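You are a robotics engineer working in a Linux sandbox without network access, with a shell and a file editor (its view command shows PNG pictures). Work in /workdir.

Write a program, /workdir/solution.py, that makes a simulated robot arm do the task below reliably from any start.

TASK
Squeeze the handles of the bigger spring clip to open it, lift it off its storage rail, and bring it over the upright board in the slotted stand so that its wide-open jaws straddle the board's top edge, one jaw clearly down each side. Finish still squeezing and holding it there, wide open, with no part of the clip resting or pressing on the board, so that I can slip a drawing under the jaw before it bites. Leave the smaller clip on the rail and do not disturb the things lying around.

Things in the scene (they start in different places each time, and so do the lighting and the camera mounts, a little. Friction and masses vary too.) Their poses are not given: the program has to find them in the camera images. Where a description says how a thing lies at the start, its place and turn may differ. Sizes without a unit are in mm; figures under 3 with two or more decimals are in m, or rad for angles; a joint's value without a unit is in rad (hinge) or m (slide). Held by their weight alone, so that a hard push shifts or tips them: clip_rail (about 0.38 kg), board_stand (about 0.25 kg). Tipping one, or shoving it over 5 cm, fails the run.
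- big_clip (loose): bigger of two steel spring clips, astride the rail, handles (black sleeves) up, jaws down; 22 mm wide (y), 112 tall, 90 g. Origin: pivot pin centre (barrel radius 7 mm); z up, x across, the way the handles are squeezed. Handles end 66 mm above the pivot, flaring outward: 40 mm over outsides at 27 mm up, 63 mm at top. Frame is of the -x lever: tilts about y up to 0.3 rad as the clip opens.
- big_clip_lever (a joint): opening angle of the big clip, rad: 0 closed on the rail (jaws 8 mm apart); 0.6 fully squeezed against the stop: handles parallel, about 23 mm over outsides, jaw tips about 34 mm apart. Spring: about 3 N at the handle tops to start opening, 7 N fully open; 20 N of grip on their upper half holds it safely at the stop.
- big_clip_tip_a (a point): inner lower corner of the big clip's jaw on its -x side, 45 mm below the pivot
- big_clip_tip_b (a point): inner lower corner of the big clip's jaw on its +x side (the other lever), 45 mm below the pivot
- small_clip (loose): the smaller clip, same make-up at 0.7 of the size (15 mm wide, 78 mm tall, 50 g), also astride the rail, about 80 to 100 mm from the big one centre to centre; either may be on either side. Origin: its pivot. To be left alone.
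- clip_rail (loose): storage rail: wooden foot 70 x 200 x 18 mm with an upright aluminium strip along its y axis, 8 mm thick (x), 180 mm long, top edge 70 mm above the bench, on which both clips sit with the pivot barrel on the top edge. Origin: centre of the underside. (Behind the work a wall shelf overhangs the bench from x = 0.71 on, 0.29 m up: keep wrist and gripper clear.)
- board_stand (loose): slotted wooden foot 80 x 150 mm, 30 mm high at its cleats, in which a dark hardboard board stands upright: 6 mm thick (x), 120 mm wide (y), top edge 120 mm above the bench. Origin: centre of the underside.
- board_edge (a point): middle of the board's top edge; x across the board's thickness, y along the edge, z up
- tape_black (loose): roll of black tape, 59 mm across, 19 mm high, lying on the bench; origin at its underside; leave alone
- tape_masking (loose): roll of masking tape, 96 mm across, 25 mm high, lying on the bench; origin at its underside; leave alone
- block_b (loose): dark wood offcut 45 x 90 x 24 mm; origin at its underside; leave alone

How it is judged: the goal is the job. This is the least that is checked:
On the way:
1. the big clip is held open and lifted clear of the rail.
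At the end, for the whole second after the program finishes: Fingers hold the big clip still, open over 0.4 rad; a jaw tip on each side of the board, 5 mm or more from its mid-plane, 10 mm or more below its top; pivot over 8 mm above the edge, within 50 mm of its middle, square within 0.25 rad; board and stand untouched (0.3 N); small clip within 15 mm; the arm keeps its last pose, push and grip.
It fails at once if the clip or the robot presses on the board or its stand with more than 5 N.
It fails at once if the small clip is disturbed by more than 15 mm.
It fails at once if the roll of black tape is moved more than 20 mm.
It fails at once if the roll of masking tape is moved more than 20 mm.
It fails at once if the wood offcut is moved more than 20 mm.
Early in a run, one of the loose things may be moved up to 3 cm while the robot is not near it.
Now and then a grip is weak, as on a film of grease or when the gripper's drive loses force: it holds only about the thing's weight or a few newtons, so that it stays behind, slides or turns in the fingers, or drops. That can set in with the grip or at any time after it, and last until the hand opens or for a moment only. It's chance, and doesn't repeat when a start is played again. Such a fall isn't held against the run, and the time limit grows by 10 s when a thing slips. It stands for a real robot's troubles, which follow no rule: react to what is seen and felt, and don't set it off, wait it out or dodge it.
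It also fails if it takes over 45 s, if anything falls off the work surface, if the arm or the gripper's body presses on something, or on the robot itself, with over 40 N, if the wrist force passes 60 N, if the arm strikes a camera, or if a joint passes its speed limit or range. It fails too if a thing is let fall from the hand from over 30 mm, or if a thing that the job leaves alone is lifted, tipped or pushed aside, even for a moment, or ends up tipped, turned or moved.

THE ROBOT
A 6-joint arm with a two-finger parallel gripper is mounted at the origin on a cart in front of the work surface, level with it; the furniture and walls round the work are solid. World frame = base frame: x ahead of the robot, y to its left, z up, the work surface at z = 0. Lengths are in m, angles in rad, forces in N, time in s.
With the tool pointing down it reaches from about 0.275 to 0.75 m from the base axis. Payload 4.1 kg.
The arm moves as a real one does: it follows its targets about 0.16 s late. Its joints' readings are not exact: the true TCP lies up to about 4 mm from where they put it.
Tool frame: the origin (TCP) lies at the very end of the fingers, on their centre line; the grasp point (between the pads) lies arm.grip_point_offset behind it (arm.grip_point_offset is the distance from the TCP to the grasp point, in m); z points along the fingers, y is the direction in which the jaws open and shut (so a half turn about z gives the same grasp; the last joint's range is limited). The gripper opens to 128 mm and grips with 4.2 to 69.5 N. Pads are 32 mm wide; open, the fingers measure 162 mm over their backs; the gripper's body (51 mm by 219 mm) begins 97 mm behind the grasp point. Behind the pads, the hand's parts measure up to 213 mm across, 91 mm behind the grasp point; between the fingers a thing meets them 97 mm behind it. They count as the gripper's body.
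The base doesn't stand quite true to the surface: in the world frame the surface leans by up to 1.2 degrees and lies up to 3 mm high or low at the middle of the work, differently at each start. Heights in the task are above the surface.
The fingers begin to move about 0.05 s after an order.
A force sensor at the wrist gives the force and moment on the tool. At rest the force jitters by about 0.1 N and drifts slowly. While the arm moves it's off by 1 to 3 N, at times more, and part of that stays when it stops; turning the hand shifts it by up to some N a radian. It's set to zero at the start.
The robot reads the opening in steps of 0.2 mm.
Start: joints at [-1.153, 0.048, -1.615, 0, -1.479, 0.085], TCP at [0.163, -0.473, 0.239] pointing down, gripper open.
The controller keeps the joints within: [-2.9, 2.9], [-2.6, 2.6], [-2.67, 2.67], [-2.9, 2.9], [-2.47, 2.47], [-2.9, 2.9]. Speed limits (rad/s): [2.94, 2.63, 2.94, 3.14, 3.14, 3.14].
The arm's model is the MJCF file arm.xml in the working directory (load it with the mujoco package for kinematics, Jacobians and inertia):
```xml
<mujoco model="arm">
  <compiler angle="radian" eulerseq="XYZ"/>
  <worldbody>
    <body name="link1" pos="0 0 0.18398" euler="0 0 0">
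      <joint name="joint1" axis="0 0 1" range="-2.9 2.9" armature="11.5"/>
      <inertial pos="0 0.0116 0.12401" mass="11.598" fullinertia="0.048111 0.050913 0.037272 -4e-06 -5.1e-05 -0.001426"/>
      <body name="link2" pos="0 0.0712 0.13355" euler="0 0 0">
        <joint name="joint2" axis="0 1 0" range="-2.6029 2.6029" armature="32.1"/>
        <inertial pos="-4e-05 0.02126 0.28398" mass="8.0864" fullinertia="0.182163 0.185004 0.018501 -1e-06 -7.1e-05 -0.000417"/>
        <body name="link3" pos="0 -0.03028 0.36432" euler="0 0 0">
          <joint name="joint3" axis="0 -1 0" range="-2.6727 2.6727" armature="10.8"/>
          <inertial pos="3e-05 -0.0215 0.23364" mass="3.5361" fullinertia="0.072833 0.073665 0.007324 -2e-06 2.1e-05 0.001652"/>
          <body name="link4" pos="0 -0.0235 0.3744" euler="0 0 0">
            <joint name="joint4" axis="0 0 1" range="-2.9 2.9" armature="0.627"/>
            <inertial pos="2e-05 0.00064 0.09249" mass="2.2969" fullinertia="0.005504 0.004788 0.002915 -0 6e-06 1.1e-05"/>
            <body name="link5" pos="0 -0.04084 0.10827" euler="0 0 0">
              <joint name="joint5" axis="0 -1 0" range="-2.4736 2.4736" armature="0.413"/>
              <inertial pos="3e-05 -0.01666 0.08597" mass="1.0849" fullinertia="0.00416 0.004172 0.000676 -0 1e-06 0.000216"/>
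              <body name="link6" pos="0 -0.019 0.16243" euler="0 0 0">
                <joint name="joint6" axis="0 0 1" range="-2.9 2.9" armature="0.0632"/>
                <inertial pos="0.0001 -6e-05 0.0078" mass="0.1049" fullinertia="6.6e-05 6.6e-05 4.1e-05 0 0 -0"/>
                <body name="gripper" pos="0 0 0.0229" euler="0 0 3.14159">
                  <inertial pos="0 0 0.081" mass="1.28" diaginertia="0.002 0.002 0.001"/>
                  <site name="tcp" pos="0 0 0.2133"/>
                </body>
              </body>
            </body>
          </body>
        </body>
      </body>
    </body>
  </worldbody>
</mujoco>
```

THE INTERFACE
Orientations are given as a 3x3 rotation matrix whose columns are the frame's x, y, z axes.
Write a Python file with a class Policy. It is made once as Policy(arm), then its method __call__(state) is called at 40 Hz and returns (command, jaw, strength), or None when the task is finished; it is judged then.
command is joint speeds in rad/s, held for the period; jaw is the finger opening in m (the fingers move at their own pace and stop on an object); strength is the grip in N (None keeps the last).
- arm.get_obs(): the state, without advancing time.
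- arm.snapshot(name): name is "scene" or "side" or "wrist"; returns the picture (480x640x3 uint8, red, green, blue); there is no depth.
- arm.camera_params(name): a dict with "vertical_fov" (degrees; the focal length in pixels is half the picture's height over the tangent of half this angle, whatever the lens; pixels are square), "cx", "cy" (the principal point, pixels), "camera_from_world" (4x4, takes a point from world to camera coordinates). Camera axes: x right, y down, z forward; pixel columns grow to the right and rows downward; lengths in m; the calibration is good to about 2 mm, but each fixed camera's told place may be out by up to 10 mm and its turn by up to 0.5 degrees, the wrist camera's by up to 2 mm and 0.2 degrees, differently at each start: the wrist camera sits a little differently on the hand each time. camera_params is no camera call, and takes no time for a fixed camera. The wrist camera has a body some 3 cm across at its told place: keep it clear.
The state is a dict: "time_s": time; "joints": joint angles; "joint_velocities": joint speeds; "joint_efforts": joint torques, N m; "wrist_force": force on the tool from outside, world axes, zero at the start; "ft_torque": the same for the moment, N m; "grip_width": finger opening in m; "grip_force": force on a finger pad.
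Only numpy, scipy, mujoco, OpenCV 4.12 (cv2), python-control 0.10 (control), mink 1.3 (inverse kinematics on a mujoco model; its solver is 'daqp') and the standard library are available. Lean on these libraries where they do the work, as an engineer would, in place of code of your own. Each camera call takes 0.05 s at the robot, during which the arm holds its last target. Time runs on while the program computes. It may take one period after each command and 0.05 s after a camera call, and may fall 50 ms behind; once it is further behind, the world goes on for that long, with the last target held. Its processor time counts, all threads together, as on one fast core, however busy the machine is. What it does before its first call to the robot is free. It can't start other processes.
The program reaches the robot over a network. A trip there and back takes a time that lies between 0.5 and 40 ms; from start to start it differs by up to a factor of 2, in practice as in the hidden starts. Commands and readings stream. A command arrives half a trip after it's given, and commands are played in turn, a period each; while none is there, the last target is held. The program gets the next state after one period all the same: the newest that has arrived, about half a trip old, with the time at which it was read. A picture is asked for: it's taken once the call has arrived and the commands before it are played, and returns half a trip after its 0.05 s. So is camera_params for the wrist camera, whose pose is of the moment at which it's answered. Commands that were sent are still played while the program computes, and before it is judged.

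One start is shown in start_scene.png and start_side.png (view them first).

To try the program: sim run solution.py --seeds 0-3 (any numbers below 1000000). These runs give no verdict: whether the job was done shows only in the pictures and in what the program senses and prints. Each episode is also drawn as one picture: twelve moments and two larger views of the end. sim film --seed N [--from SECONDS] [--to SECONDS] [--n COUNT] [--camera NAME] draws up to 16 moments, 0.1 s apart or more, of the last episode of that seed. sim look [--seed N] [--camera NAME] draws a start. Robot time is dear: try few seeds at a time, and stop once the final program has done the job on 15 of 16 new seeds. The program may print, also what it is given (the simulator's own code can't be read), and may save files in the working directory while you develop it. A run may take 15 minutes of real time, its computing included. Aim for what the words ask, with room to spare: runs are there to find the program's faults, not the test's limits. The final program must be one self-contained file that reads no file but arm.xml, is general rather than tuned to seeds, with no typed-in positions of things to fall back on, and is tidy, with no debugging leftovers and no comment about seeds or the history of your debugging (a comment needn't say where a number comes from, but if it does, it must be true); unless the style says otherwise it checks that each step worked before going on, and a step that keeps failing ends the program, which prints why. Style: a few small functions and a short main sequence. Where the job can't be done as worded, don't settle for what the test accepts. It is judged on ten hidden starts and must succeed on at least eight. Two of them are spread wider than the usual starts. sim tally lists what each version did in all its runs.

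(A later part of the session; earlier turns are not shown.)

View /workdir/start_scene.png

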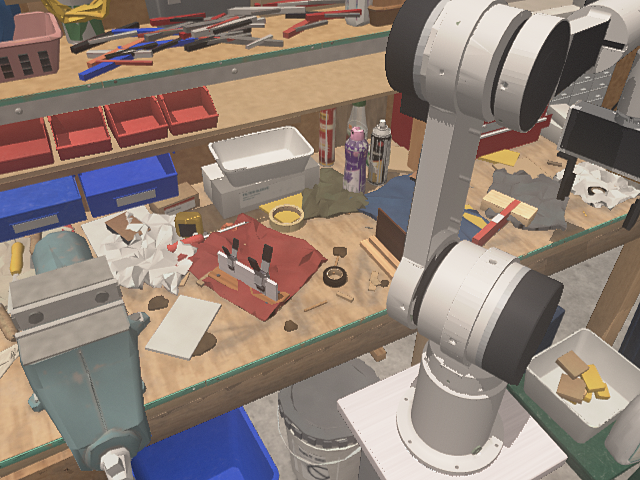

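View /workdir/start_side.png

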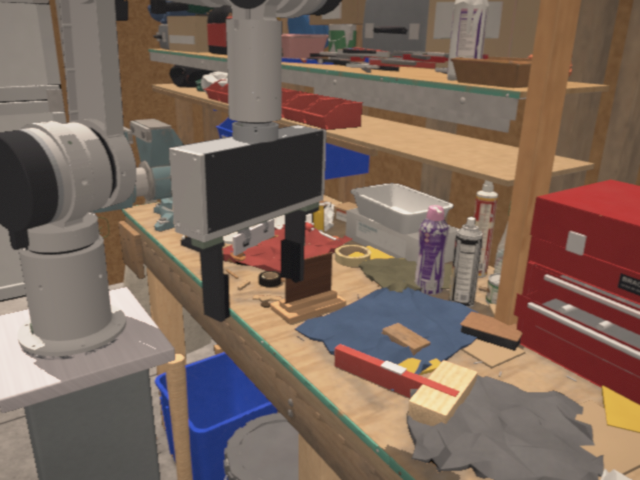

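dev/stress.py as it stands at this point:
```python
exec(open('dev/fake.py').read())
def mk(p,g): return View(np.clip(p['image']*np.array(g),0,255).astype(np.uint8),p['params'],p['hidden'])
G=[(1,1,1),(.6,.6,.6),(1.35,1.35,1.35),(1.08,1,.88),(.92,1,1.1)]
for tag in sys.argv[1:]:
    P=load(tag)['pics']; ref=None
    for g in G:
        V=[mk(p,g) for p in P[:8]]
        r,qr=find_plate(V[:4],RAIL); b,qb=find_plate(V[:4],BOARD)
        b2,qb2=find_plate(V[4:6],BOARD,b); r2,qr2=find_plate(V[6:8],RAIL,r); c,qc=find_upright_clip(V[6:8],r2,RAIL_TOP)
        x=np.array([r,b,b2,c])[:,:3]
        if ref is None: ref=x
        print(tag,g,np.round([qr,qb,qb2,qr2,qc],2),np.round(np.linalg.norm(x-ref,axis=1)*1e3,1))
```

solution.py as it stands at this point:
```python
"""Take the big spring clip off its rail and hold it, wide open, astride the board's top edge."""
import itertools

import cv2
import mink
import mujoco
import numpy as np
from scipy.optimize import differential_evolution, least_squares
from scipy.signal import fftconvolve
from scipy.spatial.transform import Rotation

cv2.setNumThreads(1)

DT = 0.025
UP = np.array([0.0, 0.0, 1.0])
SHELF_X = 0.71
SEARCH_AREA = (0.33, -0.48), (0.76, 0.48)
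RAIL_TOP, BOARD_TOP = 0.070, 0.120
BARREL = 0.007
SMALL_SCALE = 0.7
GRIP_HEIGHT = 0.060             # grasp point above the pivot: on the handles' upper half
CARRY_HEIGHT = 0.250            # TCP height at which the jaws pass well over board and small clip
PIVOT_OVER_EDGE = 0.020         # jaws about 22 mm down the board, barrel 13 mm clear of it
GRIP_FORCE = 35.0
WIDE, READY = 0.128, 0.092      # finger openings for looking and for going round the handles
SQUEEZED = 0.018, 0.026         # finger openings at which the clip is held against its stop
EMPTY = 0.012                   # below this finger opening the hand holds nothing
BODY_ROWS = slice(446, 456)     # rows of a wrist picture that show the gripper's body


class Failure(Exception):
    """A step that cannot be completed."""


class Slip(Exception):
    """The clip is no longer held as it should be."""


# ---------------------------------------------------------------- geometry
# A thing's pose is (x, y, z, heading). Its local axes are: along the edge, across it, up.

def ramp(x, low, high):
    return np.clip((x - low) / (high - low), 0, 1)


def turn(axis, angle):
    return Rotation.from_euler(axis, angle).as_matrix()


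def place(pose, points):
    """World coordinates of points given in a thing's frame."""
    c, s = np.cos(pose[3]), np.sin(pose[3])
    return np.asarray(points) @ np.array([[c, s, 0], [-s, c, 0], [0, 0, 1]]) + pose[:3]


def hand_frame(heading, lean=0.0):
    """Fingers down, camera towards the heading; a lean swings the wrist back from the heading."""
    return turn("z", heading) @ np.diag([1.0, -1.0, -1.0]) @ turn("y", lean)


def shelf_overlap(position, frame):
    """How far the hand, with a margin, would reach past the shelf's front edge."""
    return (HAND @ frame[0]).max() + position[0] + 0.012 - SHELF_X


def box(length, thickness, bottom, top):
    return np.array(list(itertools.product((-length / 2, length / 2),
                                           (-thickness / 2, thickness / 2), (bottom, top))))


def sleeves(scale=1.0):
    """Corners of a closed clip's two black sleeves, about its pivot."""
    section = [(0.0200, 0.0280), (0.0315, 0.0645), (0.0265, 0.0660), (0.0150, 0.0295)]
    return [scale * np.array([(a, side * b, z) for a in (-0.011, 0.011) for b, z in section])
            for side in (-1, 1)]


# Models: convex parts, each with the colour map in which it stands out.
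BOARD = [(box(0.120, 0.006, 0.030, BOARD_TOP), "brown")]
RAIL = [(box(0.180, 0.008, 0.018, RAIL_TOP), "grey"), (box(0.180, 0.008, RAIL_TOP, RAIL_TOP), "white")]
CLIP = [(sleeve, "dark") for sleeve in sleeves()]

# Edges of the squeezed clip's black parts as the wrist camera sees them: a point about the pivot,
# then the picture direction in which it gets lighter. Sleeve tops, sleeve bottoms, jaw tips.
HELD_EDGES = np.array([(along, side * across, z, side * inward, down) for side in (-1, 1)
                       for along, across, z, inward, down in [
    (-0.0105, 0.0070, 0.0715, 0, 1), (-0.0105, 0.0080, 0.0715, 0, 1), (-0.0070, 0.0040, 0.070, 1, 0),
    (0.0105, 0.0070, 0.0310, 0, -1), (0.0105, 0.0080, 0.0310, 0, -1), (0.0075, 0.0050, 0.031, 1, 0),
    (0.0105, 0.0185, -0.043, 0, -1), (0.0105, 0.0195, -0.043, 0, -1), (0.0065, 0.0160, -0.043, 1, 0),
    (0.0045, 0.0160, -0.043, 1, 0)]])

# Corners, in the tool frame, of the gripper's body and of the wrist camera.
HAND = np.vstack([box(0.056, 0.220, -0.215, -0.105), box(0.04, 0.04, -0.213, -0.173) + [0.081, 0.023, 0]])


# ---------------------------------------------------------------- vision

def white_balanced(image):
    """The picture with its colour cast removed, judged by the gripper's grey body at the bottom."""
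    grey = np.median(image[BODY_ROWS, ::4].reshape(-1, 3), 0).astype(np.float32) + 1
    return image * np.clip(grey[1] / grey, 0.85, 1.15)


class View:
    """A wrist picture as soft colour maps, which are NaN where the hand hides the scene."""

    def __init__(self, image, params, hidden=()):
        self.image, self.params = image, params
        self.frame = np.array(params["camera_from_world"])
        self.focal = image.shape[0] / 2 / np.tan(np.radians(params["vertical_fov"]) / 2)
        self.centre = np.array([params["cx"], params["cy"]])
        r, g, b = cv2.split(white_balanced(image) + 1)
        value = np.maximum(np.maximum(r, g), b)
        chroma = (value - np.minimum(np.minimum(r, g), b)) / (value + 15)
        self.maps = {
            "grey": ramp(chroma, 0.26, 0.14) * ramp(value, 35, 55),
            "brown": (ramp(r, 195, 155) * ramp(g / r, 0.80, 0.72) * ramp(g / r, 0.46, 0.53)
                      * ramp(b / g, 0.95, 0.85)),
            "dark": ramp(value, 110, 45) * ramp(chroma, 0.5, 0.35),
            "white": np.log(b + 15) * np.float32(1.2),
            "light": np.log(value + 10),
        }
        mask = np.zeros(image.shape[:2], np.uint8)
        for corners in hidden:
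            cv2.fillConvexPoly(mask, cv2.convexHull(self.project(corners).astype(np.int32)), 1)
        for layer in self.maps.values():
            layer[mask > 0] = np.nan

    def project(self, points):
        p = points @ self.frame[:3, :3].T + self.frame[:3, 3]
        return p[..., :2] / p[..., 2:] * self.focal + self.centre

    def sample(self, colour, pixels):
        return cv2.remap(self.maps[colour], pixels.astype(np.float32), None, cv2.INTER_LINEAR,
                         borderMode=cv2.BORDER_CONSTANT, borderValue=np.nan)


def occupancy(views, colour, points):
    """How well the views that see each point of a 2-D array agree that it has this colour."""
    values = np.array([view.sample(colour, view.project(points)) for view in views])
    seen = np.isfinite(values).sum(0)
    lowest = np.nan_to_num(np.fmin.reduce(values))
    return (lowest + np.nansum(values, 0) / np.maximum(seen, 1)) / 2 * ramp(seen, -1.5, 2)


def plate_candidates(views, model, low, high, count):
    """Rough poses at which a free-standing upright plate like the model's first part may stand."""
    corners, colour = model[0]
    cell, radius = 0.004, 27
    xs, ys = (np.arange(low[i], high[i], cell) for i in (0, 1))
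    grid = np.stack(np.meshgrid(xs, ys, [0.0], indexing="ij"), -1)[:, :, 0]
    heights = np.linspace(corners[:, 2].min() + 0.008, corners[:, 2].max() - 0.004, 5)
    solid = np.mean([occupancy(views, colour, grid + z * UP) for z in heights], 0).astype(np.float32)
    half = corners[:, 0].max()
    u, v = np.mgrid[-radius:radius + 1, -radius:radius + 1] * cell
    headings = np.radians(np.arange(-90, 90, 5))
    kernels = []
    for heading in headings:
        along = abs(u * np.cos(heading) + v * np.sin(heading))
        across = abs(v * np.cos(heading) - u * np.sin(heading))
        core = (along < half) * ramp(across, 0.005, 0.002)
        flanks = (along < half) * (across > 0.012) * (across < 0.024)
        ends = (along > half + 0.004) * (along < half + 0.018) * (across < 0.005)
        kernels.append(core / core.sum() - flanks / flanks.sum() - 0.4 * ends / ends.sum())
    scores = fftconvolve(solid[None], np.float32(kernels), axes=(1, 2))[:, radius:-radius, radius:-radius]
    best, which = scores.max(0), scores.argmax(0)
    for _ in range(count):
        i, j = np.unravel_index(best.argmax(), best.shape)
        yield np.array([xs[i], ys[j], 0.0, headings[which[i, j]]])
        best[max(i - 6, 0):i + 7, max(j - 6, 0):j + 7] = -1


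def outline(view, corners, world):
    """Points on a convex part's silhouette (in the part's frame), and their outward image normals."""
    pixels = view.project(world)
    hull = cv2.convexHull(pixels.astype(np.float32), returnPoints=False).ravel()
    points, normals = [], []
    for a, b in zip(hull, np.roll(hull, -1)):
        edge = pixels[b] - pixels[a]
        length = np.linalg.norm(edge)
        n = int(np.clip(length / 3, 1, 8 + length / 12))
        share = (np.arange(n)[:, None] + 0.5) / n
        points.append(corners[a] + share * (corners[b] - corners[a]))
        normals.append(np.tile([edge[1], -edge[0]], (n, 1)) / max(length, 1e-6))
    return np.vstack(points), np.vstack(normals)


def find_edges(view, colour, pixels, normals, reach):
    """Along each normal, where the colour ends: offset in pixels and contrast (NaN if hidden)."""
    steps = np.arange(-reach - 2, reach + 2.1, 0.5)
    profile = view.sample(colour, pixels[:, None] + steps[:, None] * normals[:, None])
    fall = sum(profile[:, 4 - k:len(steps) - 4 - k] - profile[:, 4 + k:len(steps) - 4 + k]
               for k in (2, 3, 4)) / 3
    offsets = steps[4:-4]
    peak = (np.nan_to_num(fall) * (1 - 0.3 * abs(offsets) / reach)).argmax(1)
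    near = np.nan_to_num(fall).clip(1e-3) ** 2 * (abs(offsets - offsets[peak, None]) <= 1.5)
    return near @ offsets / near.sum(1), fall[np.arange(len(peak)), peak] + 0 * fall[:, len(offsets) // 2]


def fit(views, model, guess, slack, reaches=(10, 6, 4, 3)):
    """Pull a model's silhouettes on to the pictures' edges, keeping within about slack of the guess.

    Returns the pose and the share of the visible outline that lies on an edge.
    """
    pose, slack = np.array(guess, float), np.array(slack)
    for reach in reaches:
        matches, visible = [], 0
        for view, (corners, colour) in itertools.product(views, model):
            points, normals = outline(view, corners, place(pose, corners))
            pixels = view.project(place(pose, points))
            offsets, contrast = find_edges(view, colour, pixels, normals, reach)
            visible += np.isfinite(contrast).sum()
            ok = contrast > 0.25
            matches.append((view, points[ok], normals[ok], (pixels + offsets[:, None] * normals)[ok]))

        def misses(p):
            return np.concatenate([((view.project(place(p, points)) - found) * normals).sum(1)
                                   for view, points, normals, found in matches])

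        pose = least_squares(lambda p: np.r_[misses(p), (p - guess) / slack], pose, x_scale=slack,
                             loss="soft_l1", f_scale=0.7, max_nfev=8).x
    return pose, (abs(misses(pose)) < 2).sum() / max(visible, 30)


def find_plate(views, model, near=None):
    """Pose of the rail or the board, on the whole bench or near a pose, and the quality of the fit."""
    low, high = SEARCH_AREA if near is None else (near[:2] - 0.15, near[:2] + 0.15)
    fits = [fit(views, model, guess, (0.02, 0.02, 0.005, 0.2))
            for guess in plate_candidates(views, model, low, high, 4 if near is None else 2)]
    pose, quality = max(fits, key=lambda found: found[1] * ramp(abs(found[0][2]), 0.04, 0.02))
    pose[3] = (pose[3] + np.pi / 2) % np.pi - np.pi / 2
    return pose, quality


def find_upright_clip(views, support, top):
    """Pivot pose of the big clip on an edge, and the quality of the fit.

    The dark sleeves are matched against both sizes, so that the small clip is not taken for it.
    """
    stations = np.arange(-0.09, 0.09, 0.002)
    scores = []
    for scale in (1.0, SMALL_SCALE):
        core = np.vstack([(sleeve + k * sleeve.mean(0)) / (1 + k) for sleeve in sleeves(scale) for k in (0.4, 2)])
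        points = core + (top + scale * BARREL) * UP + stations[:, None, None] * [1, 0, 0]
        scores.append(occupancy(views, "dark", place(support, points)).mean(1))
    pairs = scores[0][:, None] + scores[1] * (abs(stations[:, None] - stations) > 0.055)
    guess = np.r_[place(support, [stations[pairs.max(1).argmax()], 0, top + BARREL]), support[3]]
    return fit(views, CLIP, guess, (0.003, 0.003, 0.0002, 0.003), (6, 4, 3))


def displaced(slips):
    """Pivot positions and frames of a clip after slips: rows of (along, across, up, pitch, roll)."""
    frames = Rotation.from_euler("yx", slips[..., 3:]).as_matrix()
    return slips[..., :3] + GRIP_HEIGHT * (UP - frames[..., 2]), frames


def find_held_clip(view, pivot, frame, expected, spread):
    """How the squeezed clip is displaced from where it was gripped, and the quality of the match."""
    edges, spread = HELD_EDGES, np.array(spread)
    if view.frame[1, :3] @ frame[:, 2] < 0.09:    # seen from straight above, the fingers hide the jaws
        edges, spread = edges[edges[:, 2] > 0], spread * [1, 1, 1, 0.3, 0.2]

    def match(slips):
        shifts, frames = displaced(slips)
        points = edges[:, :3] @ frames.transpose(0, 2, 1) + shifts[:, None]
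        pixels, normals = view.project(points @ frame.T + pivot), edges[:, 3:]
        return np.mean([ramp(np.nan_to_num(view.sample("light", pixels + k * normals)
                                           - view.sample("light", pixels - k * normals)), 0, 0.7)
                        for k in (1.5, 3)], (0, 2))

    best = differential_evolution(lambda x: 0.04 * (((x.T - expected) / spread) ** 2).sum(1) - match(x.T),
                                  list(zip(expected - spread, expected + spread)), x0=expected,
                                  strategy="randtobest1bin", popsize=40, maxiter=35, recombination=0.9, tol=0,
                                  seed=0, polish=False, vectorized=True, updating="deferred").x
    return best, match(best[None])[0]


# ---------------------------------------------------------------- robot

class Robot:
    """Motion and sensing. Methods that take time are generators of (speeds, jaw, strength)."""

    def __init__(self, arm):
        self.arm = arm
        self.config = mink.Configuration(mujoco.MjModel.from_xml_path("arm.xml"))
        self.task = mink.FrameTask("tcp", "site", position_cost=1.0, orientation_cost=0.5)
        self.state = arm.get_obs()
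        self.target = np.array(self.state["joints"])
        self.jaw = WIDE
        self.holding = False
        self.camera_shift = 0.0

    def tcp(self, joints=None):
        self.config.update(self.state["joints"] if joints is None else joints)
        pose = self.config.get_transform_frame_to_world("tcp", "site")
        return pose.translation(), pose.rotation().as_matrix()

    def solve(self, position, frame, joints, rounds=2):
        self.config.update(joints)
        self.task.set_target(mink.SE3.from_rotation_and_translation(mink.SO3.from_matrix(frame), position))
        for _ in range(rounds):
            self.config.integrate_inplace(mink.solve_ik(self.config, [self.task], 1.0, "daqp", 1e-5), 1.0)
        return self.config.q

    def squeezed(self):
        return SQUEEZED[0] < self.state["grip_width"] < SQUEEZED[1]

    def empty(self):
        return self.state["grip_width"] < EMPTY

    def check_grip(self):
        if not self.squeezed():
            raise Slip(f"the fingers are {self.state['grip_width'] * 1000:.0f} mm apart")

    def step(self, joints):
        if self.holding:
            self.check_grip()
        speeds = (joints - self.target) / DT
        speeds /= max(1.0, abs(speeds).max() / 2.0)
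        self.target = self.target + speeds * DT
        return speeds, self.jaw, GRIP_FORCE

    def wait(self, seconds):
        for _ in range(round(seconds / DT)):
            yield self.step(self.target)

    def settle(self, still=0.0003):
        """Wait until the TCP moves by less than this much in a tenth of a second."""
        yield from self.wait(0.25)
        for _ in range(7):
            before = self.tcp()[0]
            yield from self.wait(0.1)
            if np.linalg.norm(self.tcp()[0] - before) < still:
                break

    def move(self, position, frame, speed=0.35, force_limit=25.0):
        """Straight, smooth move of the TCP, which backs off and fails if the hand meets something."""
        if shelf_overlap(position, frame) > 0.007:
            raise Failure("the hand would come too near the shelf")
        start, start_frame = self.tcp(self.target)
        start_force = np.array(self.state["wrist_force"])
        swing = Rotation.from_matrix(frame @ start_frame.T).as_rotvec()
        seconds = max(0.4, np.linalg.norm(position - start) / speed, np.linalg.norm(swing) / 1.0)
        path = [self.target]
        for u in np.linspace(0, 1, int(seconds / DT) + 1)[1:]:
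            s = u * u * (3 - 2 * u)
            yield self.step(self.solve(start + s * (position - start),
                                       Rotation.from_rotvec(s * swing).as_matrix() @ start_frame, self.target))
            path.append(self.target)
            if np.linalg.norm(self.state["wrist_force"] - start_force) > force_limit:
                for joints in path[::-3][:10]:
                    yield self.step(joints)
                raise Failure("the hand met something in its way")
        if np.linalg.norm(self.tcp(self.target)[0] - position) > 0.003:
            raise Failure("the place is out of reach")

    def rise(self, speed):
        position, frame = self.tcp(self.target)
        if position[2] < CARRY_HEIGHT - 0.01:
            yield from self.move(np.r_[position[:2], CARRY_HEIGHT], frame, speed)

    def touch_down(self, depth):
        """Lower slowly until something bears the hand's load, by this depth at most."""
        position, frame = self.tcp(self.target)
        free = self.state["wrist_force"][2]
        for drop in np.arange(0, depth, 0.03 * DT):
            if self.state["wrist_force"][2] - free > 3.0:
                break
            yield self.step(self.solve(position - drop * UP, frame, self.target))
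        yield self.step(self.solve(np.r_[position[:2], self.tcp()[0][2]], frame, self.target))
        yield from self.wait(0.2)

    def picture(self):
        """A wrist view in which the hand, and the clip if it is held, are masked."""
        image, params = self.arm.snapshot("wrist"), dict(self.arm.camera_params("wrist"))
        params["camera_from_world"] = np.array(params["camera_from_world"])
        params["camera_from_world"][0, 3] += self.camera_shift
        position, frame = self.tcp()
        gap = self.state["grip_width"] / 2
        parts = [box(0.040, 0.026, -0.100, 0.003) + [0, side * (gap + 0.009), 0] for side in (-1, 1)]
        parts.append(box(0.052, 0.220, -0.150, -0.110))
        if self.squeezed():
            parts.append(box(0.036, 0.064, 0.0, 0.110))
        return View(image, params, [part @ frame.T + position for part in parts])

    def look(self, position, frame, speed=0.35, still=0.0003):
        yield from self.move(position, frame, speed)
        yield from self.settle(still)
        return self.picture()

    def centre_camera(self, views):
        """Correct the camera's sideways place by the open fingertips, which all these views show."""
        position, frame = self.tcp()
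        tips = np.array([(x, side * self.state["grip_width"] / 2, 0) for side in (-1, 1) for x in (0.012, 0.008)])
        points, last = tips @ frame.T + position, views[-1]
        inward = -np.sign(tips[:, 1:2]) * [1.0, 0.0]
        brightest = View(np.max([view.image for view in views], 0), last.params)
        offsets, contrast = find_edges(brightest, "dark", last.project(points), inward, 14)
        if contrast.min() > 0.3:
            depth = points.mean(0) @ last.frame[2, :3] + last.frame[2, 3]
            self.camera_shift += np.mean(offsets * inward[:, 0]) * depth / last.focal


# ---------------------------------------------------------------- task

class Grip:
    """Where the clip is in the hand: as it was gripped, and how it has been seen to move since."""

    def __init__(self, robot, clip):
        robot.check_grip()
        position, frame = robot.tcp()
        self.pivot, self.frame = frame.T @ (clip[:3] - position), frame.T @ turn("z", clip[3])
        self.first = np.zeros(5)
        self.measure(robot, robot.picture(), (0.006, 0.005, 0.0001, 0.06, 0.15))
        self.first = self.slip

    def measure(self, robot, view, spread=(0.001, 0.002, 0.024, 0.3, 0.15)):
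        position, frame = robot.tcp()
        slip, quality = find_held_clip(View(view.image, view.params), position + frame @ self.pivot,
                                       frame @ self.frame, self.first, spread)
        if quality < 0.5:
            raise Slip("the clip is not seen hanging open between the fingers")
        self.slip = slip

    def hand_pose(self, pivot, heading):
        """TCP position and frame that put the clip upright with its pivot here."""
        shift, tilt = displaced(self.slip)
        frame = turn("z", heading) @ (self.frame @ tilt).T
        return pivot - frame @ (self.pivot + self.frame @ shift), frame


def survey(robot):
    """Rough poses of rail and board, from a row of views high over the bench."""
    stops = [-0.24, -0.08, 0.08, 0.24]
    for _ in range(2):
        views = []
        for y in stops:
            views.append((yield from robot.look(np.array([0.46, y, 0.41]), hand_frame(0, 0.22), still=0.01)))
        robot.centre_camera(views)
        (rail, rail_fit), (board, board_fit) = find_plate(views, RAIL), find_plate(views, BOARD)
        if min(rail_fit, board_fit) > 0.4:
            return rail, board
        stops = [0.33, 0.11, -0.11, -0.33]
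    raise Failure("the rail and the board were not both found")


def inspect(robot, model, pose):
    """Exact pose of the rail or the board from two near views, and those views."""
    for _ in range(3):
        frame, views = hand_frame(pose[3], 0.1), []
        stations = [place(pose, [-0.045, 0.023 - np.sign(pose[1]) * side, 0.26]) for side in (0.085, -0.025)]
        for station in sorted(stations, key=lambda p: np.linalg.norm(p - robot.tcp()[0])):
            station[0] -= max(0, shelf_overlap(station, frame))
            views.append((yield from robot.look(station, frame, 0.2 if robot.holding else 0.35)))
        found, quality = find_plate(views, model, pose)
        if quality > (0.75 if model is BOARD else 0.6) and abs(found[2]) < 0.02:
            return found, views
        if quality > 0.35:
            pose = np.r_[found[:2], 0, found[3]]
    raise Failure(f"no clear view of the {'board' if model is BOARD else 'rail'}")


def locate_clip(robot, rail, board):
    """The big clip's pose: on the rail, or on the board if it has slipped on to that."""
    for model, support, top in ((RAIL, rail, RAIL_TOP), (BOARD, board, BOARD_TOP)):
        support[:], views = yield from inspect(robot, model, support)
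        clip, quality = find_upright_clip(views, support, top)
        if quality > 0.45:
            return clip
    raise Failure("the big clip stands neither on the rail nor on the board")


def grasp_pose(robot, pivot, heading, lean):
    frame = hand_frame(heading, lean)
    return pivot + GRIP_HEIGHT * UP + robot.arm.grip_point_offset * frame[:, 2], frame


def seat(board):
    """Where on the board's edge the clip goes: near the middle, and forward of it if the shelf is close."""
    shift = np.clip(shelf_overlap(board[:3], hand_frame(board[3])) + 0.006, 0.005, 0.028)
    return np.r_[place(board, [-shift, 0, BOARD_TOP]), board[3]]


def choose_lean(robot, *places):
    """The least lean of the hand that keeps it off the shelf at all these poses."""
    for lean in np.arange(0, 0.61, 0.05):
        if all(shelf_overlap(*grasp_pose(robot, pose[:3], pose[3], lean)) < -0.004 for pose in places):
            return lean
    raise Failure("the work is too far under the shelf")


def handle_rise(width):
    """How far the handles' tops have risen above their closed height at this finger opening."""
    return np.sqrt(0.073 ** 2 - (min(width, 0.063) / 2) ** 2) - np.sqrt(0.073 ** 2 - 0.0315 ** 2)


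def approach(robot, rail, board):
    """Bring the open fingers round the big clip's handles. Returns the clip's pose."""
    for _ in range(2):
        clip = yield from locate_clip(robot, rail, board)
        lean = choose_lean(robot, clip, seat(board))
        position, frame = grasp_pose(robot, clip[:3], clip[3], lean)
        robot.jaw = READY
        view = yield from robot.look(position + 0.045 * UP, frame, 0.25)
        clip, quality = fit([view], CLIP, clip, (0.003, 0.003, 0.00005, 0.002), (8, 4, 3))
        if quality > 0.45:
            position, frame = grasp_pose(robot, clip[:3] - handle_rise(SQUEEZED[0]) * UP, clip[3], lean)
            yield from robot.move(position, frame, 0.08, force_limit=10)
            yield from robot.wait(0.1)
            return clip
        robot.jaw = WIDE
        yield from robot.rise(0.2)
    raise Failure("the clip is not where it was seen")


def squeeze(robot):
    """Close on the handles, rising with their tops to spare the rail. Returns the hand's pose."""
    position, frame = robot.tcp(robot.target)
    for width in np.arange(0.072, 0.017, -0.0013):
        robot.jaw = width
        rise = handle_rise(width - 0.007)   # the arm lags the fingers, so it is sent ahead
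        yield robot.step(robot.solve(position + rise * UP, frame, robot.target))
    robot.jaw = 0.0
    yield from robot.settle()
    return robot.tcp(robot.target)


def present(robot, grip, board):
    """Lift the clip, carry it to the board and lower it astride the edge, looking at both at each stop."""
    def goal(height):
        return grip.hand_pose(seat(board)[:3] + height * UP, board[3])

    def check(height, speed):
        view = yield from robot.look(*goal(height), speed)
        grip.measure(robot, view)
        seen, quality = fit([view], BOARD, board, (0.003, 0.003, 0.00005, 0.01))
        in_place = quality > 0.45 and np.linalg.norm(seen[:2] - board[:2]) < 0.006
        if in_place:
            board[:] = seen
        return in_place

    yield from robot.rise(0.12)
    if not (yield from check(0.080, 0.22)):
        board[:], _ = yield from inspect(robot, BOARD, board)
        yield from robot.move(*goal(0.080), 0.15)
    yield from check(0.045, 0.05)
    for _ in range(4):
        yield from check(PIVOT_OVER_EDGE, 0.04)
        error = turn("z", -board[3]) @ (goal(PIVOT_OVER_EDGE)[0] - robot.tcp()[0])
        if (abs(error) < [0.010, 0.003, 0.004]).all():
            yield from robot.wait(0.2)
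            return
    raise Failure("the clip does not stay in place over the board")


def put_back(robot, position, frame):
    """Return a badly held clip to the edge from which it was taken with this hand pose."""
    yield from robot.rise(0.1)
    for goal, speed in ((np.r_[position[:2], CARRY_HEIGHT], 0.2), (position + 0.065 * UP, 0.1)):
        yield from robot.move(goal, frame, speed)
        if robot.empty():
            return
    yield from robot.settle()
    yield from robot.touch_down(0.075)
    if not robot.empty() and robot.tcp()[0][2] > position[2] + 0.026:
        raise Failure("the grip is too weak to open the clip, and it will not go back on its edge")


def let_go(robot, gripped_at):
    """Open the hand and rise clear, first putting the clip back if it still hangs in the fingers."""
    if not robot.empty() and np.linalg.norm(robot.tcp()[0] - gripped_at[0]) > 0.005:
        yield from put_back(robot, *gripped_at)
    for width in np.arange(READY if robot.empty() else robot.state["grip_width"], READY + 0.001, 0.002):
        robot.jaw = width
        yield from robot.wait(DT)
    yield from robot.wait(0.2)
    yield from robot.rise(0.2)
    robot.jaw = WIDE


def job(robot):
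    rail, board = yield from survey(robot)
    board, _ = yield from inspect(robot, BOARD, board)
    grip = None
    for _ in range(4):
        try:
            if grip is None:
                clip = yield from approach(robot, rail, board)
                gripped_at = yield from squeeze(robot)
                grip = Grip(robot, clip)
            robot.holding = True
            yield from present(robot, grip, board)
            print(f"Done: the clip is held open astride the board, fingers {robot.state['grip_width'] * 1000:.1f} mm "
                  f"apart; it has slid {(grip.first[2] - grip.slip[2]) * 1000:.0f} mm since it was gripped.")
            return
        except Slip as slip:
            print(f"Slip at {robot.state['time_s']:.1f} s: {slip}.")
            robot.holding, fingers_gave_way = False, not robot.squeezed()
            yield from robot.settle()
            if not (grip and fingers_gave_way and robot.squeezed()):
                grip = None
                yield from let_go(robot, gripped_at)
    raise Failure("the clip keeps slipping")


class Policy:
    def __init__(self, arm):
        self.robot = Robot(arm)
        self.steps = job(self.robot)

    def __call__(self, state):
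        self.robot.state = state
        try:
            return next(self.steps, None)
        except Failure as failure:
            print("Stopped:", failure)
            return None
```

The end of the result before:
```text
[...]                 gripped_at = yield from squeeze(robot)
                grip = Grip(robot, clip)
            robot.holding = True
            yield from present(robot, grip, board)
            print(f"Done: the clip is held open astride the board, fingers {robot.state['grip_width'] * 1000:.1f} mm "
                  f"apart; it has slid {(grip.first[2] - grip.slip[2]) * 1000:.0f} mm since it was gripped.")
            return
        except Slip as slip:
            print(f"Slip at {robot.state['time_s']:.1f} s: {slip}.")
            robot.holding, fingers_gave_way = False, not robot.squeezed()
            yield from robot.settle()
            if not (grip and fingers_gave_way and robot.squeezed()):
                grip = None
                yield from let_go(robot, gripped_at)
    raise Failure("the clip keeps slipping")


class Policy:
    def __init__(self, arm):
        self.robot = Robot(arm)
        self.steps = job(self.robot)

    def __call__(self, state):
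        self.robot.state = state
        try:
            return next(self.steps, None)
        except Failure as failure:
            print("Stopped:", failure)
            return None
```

```bash
cd /workdir; python - <<'E'
s=open('solution.py').read()
s=s.replace('''    return near @ offsets / near.sum(1), fall[np.arange(len(peak)), peak] + 0 * fall[:, len(offsets) // 2]
''','''    hidden = np.isnan(fall[:, len(offsets) // 2])
    return near @ offsets / near.sum(1), np.where(hidden, np.nan, fall[np.arange(len(peak)), peak])
''')
a=s.index("    yield from robot.rise(0.1)\n    for goal"); b=s.index("    if not robot.empty() and robot.tcp()[0][2]")
s=s[:a]+'''    if np.linalg.norm(robot.tcp()[0][:2] - position[:2]) > 0.004:
        yield from robot.rise(0.1)
        yield from robot.move(np.r_[position[:2], CARRY_HEIGHT], frame, 0.2)
    if robot.empty():
        return
    if robot.tcp()[0][2] > position[2] + 0.065:
        yield from robot.move(position + 0.065 * UP, frame, 0.1)
        yield from robot.settle()
    yield from robot.touch_down(position[2] - 0.010)
'''+s[b:]
s=s.replace('''    def touch_down(self, depth):
        """Lower slowly until something bears the hand's load, by this depth at most."""''','''    def touch_down(self, lowest):
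        """Lower slowly until something bears the hand's load, the hand is empty or the TCP is this low."""''').replace("np.arange(0, depth, 0.03 * DT):\n            if self.state","np.arange(0, position[2] - lowest, 0.03 * DT):\n            if self.empty() or self.state")
s=s.replace("board_fit) > 0.4:","board_fit) > 0.45:")
s=s.replace('''            if not (grip and fingers''','''            # A hold that gave way only for a moment is kept: the clip is measured again at the next stop.
            if not (grip and fingers''')
s=s.replace('''    def rise(self, speed):
''','''    def rise(self, speed):
        """Go straight up to the carrying height."""
''')
s=s.replace('''    def check(height, speed):
''','''    def check(height, speed):
        """Stop with the pivot this high over the edge. Returns whether the board is where it was thought."""
''')
open('solution.py','w').write(s)
E
python - <<'E'
exec(open('dev/fake.py').read())
for tag in ['00846','79213','95757','52135','44379','36762','72292','97315','87461','12968','26481']:
    P=load(tag)['pics']; V=[View(p['image'],p['params'],p['hidden']) for p in P[:8]]
    r,_=find_plate(V[:4],RAIL); r,_=find_plate(V[6:8],RAIL,r); c,q=find_upright_clip(V[6:8],r,RAIL_TOP)
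    s=(c[:2]-r[:2])@[np.cos(r[3]),np.sin(r[3])]
    print(tag,round(q,2),'big model on the small clip:',round(max(fit(V[6:8],CLIP,np.r_[place(r,[-np.sign(s)*k,0,.077]),r[3]],(0.003, 0.003, 0.0002, 0.003), (6, 4, 3))[1] for k in np.arange(.03,.061,.005)),2))
E
sim run solution.py --seeds 100-105 | grep -v -e printed:  | sed "s,(forces smoothed.*limit),,"
```

```text
00846 0.8 big model on the small clip: 0.17
79213 0.77 big model on the small clip: 0.15
95757 0.81 big model on the small clip: 0.13
52135 0.81 big model on the small clip: 0.17
44379 0.75 big model on the small clip: 0.21
36762 0.83 big model on the small clip: 0.18
72292 0.81 big model on the small clip: 0.25
97315 0.86 big model on the small clip: 0.22
87461 0.74 big model on the small clip: 0.2
12968 0.82 big model on the small clip: 0.14
26481 0.74 big model on the small clip: 0.19
seed 100: ran (22.72 s, 1.04 s of it while the program computed)
  peaks : {'wrist_N': 8.73, 'joint_speed': 0.63}
    Done: the clip is held open astride the board, fingers 21.7 mm apart; it has slid 1 mm since it was gripped.
seed 101: ran (20.55 s, 0.72 s of it while the program computed)
  peaks : {'wrist_N': 7.63, 'joint_speed': 0.45}
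    Done: the clip is held open astride the board, fingers 21.5 mm apart; it has slid 2 mm since it was gripped.
seed 102: ran (22.05 s, 0.88 s of it while the program computed)
  peaks : {'wrist_N': 9.15, 'joint_speed': 0.51}
    Done: the clip is held open astride the board, fingers 21.7 mm apart; it has slid 1 mm since it was gripped.
seed 103: ran (20.37 s, 0.72 s of it while the program computed)
  peaks : {'wrist_N': 10.11, 'joint_speed': 0.53}
    Done: the clip is held open astride the board, fingers 21.7 mm apart; it has slid 2 mm since it was gripped.
seed 104: ran (21.57 s, 0.76 s of it while the program computed)
  peaks : {'wrist_N': 9.04, 'joint_speed': 0.48}
    Done: the clip is held open astride the board, fingers 21.7 mm apart; it has slid -0 mm since it was gripped.
seed 105: ran (21.57 s, 0.79 s of it while the program computed)
  peaks : {'wrist_N': 7.84, 'joint_speed': 0.47}
    Done: the clip is held open astride the board, fingers 21.7 mm apart; it has slid 2 mm since it was gripped.
seed 100 drawn, picture: /workdir/pics/film_42_100.png
seed 101 drawn, picture: /workdir/pics/film_42_101.png
seed 102 drawn, picture: /workdir/pics/film_42_102.png
seed 103 drawn, picture: /workdir/pics/film_42_103.png
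seed 104 drawn, picture: /workdir/pics/film_42_104.png
seed 105 drawn, picture: /workdir/pics/film_42_105.png
6 run
```

```bash
cd /workdir; cat > dev/ends.py <<'E'
import sys,glob,cv2,numpy as np,os
o=[]
for s in sys.argv[1:]:
    I=cv2.imread(max(glob.glob(f'pics/film_*_{s}.png'),key=os.path.getmtime))[675:]
    a=cv2.resize(I[120:345,175:375],None,fx=1.6,fy=1.6,interpolation=cv2.INTER_CUBIC); b=cv2.resize(I[110:335,730:1030],None,fx=1.6,fy=1.6,interpolation=cv2.INTER_CUBIC)
    c=np.hstack([a,b]); cv2.putText(c,s,(5,25),0,.8,(0,255,255),2); o.append(c)
while len(o)%2:o.append(o[0]*0)
cv2.imwrite('z.png',np.vstack([np.hstack(o[i:i+2]) for i in range(0,len(o),2)]))
E
python dev/ends.py 100 101 102 103 104 105
```

View /workdir/z.png

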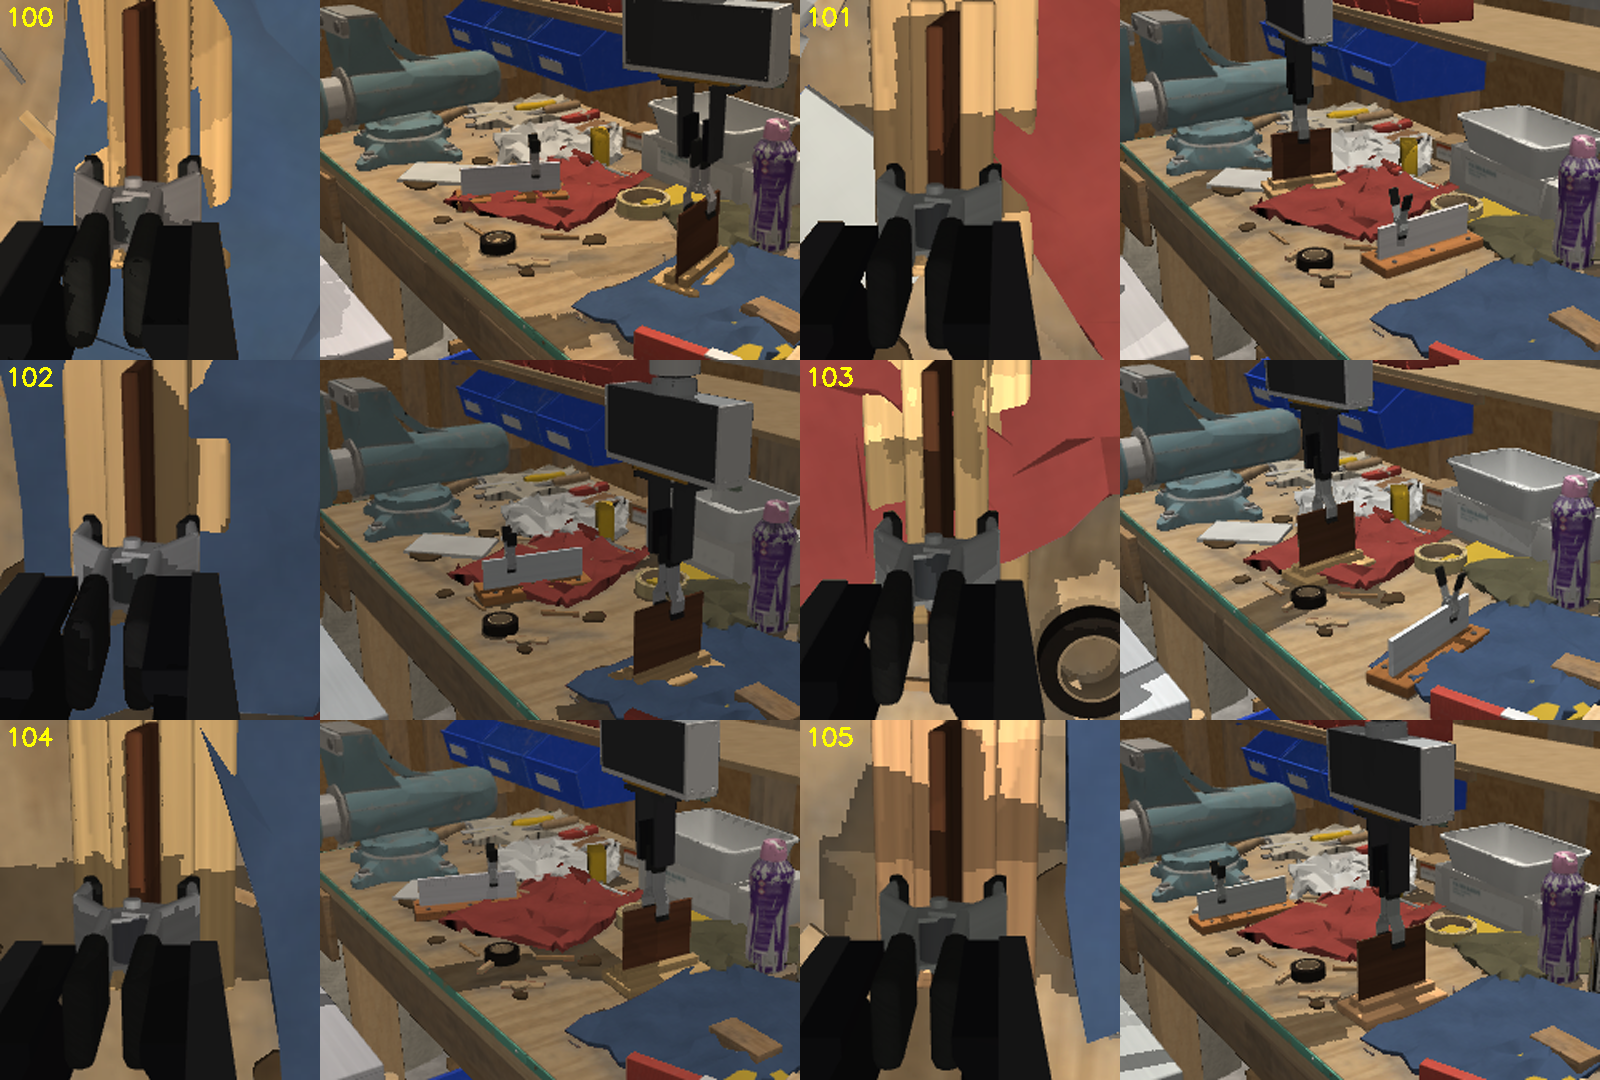

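```bash
cd /workdir; for r in 106-110 111-115; do sim run solution.py --seeds $r | grep -v -e printed: -e drawn | sed "s,(forces smoothed.*limit),,"; done; python dev/ends.py $(seq 106 115)
```

View /workdir/z.png

```text
seed 106: ran (20.64 s, 0.88 s of it while the program computed)
  peaks : {'wrist_N': 8.94, 'joint_speed': 0.6}
    Done: the clip is held open astride the board, fingers 21.5 mm apart; it has slid 0 mm since it was gripped.
seed 107: ran (22.83 s, 0.74 s of it while the program computed)
  peaks : {'wrist_N': 7.47, 'joint_speed': 0.62}
    Done: the clip is held open astride the board, fingers 21.7 mm apart; it has slid 3 mm since it was gripped.
seed 108: ran (21.08 s, 0.72 s of it while the program computed)
  peaks : {'wrist_N': 10.27, 'joint_speed': 0.63}
    Done: the clip is held open astride the board, fingers 21.7 mm apart; it has slid 1 mm since it was gripped.
seed 109: ran (20.92 s, 1.02 s of it while the program computed)
  peaks : {'wrist_N': 8.23, 'joint_speed': 0.45}
    Done: the clip is held open astride the board, fingers 21.5 mm apart; it has slid 2 mm since it was gripped.
seed 110: ran (25.32 s, 0.89 s of it while the program computed)
  peaks : {'wrist_N': 9.75, 'joint_speed': 0.46}
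    Done: the clip is held open astride the board, fingers 21.7 mm apart; it has slid 1 mm since it was gripped.
5 run
seed 111: ran (21.24 s, 0.79 s of it while the program computed)
  peaks : {'wrist_N': 7.43, 'joint_speed': 0.57}
    Done: the clip is held open astride the board, fingers 21.7 mm apart; it has slid 1 mm since it was gripped.
seed 112: ran (21.23 s, 0.62 s of it while the program computed)
  peaks : {'wrist_N': 8.83, 'joint_speed': 0.52}
    Done: the clip is held open astride the board, fingers 21.7 mm apart; it has slid 1 mm since it was gripped.
seed 113: ran (20.6 s, 0.68 s of it while the program computed)
  peaks : {'wrist_N': 9.1, 'joint_speed': 0.45}
    Done: the clip is held open astride the board, fingers 21.7 mm apart; it has slid 0 mm since it was gripped.
seed 114: ran (22.71 s, 0.63 s of it while the program computed)
  peaks : {'wrist_N': 7.39, 'joint_speed': 0.46}
    Done: the clip is held open astride the board, fingers 21.7 mm apart; it has slid -3 mm since it was gripped.
seed 115: ran (20.78 s, 0.93 s of it while the program computed)
  peaks : {'wrist_N': 9.97, 'joint_speed': 0.54}
    Done: the clip is held open astride the board, fingers 21.7 mm apart; it has slid 1 mm since it was gripped.
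5 run
```

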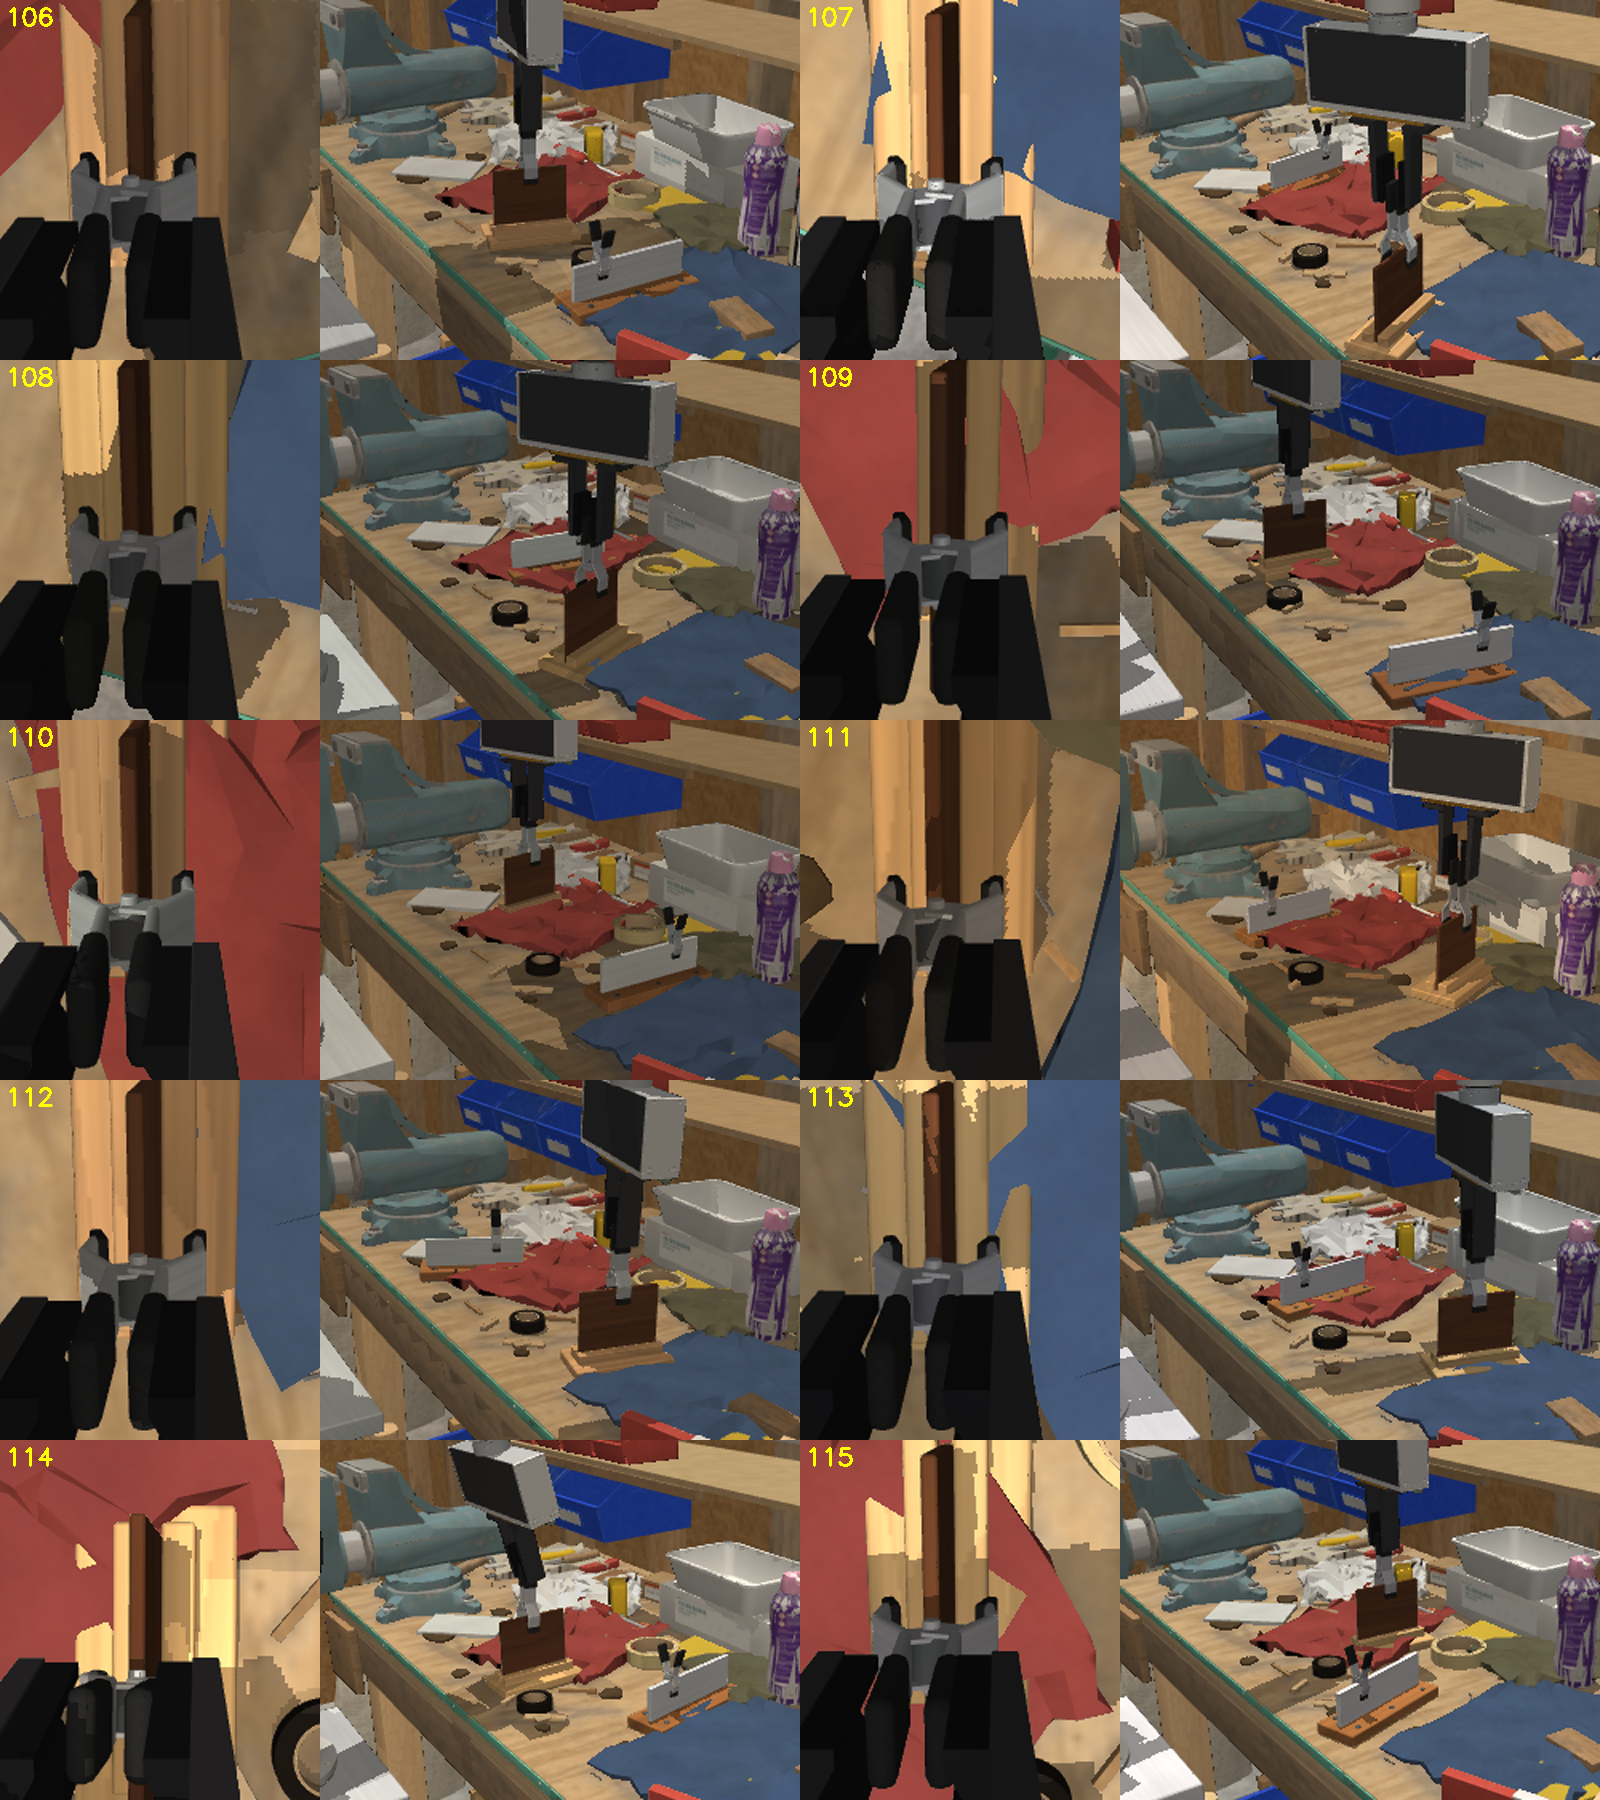

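```bash
cd /workdir; python - <<'E'
exec(open('dev/fake.py').read())
p=load('36762')['pics'][9]
for name,off,w in [('in place',(0,0,0),.05),('lifting',(0,0,.03),.05),('high',(0,0,.11),.05),('carrying',(0,-.15,.12),.05),('empty',(0,-.15,.12),0.)]:
    r=Robot(Arm(p)); home=r.tcp(); r.target=r.solve(home[0]+off,home[1],r.target,20)
    r.state=dict(p['state'],joints=r.target.copy(),grip_width=w,wrist_force=np.zeros(3)); r.jaw=0; opened=None
    for n,(v,jaw,f) in enumerate(let_go(r,home)):
        r.state['joints']=r.state['joints']+.17*(r.target-r.state['joints']); d=r.tcp()[0]-home[0]
        r.state['wrist_force']=UP*max(0,-d[2]-.003)*5000
        if jaw>0 and opened is None: opened=d*1e3
    print(name,'opens at mm',opened.round(1),'takes s',round(n*DT,1),'ends z',r.tcp()[0][2].round(3))
E
grep -n -i -e seed -e dbg solution.py; sim tally | tail -25
```

```text
in place opens at mm [0. 0. 0.] takes s 1.3 ends z 0.231
lifting opens at mm [ 0.   0.  -3.8] takes s 2.8 ends z 0.231
high opens at mm [ 0.   0.  -4.1] takes s 5.0 ends z 0.231
carrying opens at mm [ 0.   0.  -4.1] takes s 5.9 ends z 0.231
empty opens at mm [   0. -150.  120.] takes s 0.2 ends z 0.25
275:                                  seed=0, polish=False, vectorized=True, updating="deferred").x
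version 1, dev/p0.py: 1 runs, on seeds 1; peak wrist force 0 N, highest fall 0 mm, largest shift of a thing to be left alone 0 mm
version 2, dev/p1.py: 3 runs, on seeds 1-3; peak wrist force 4 N, highest fall 0 mm, largest shift of a thing to be left alone 0 mm
version 3, dev/run.py: 2 runs, on seeds 3-4; peak wrist force 21 N, highest fall 0 mm, largest shift of a thing to be left alone 0 mm
version 4, dev/run.py: 8 runs, on seeds 5-12; peak wrist force 46 N, highest fall 0 mm, largest shift of a thing to be left alone 0 mm
version 5, dev/run.py: 6 runs, on seeds 10,12-16; peak wrist force 4 N, highest fall 0 mm, largest shift of a thing to be left alone 0 mm
version 6, dev/run.py: 4 runs, on seeds 10,12-14; peak wrist force 9 N, highest fall 0 mm, largest shift of a thing to be left alone 0 mm
version 7, dev/run.py: 4 runs, on seeds 14,16-18; peak wrist force 10 N, highest fall 0 mm, largest shift of a thing to be left alone 0 mm
version 8, dev/run.py: 4 runs, on seeds 5,16-18; peak wrist force 11 N, highest fall 116 mm, largest shift of a thing to be left alone 0 mm
version 9, dev/run.py: 4 runs, on seeds 7-9,17; peak wrist force 11 N, highest fall 0 mm, largest shift of a thing to be left alone 0 mm
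version 10, solution.py as it stands: 16 runs, on seeds 100-115; peak wrist force 10 N, highest fall 0 mm, largest shift of a thing to be left alone 0 mm
```

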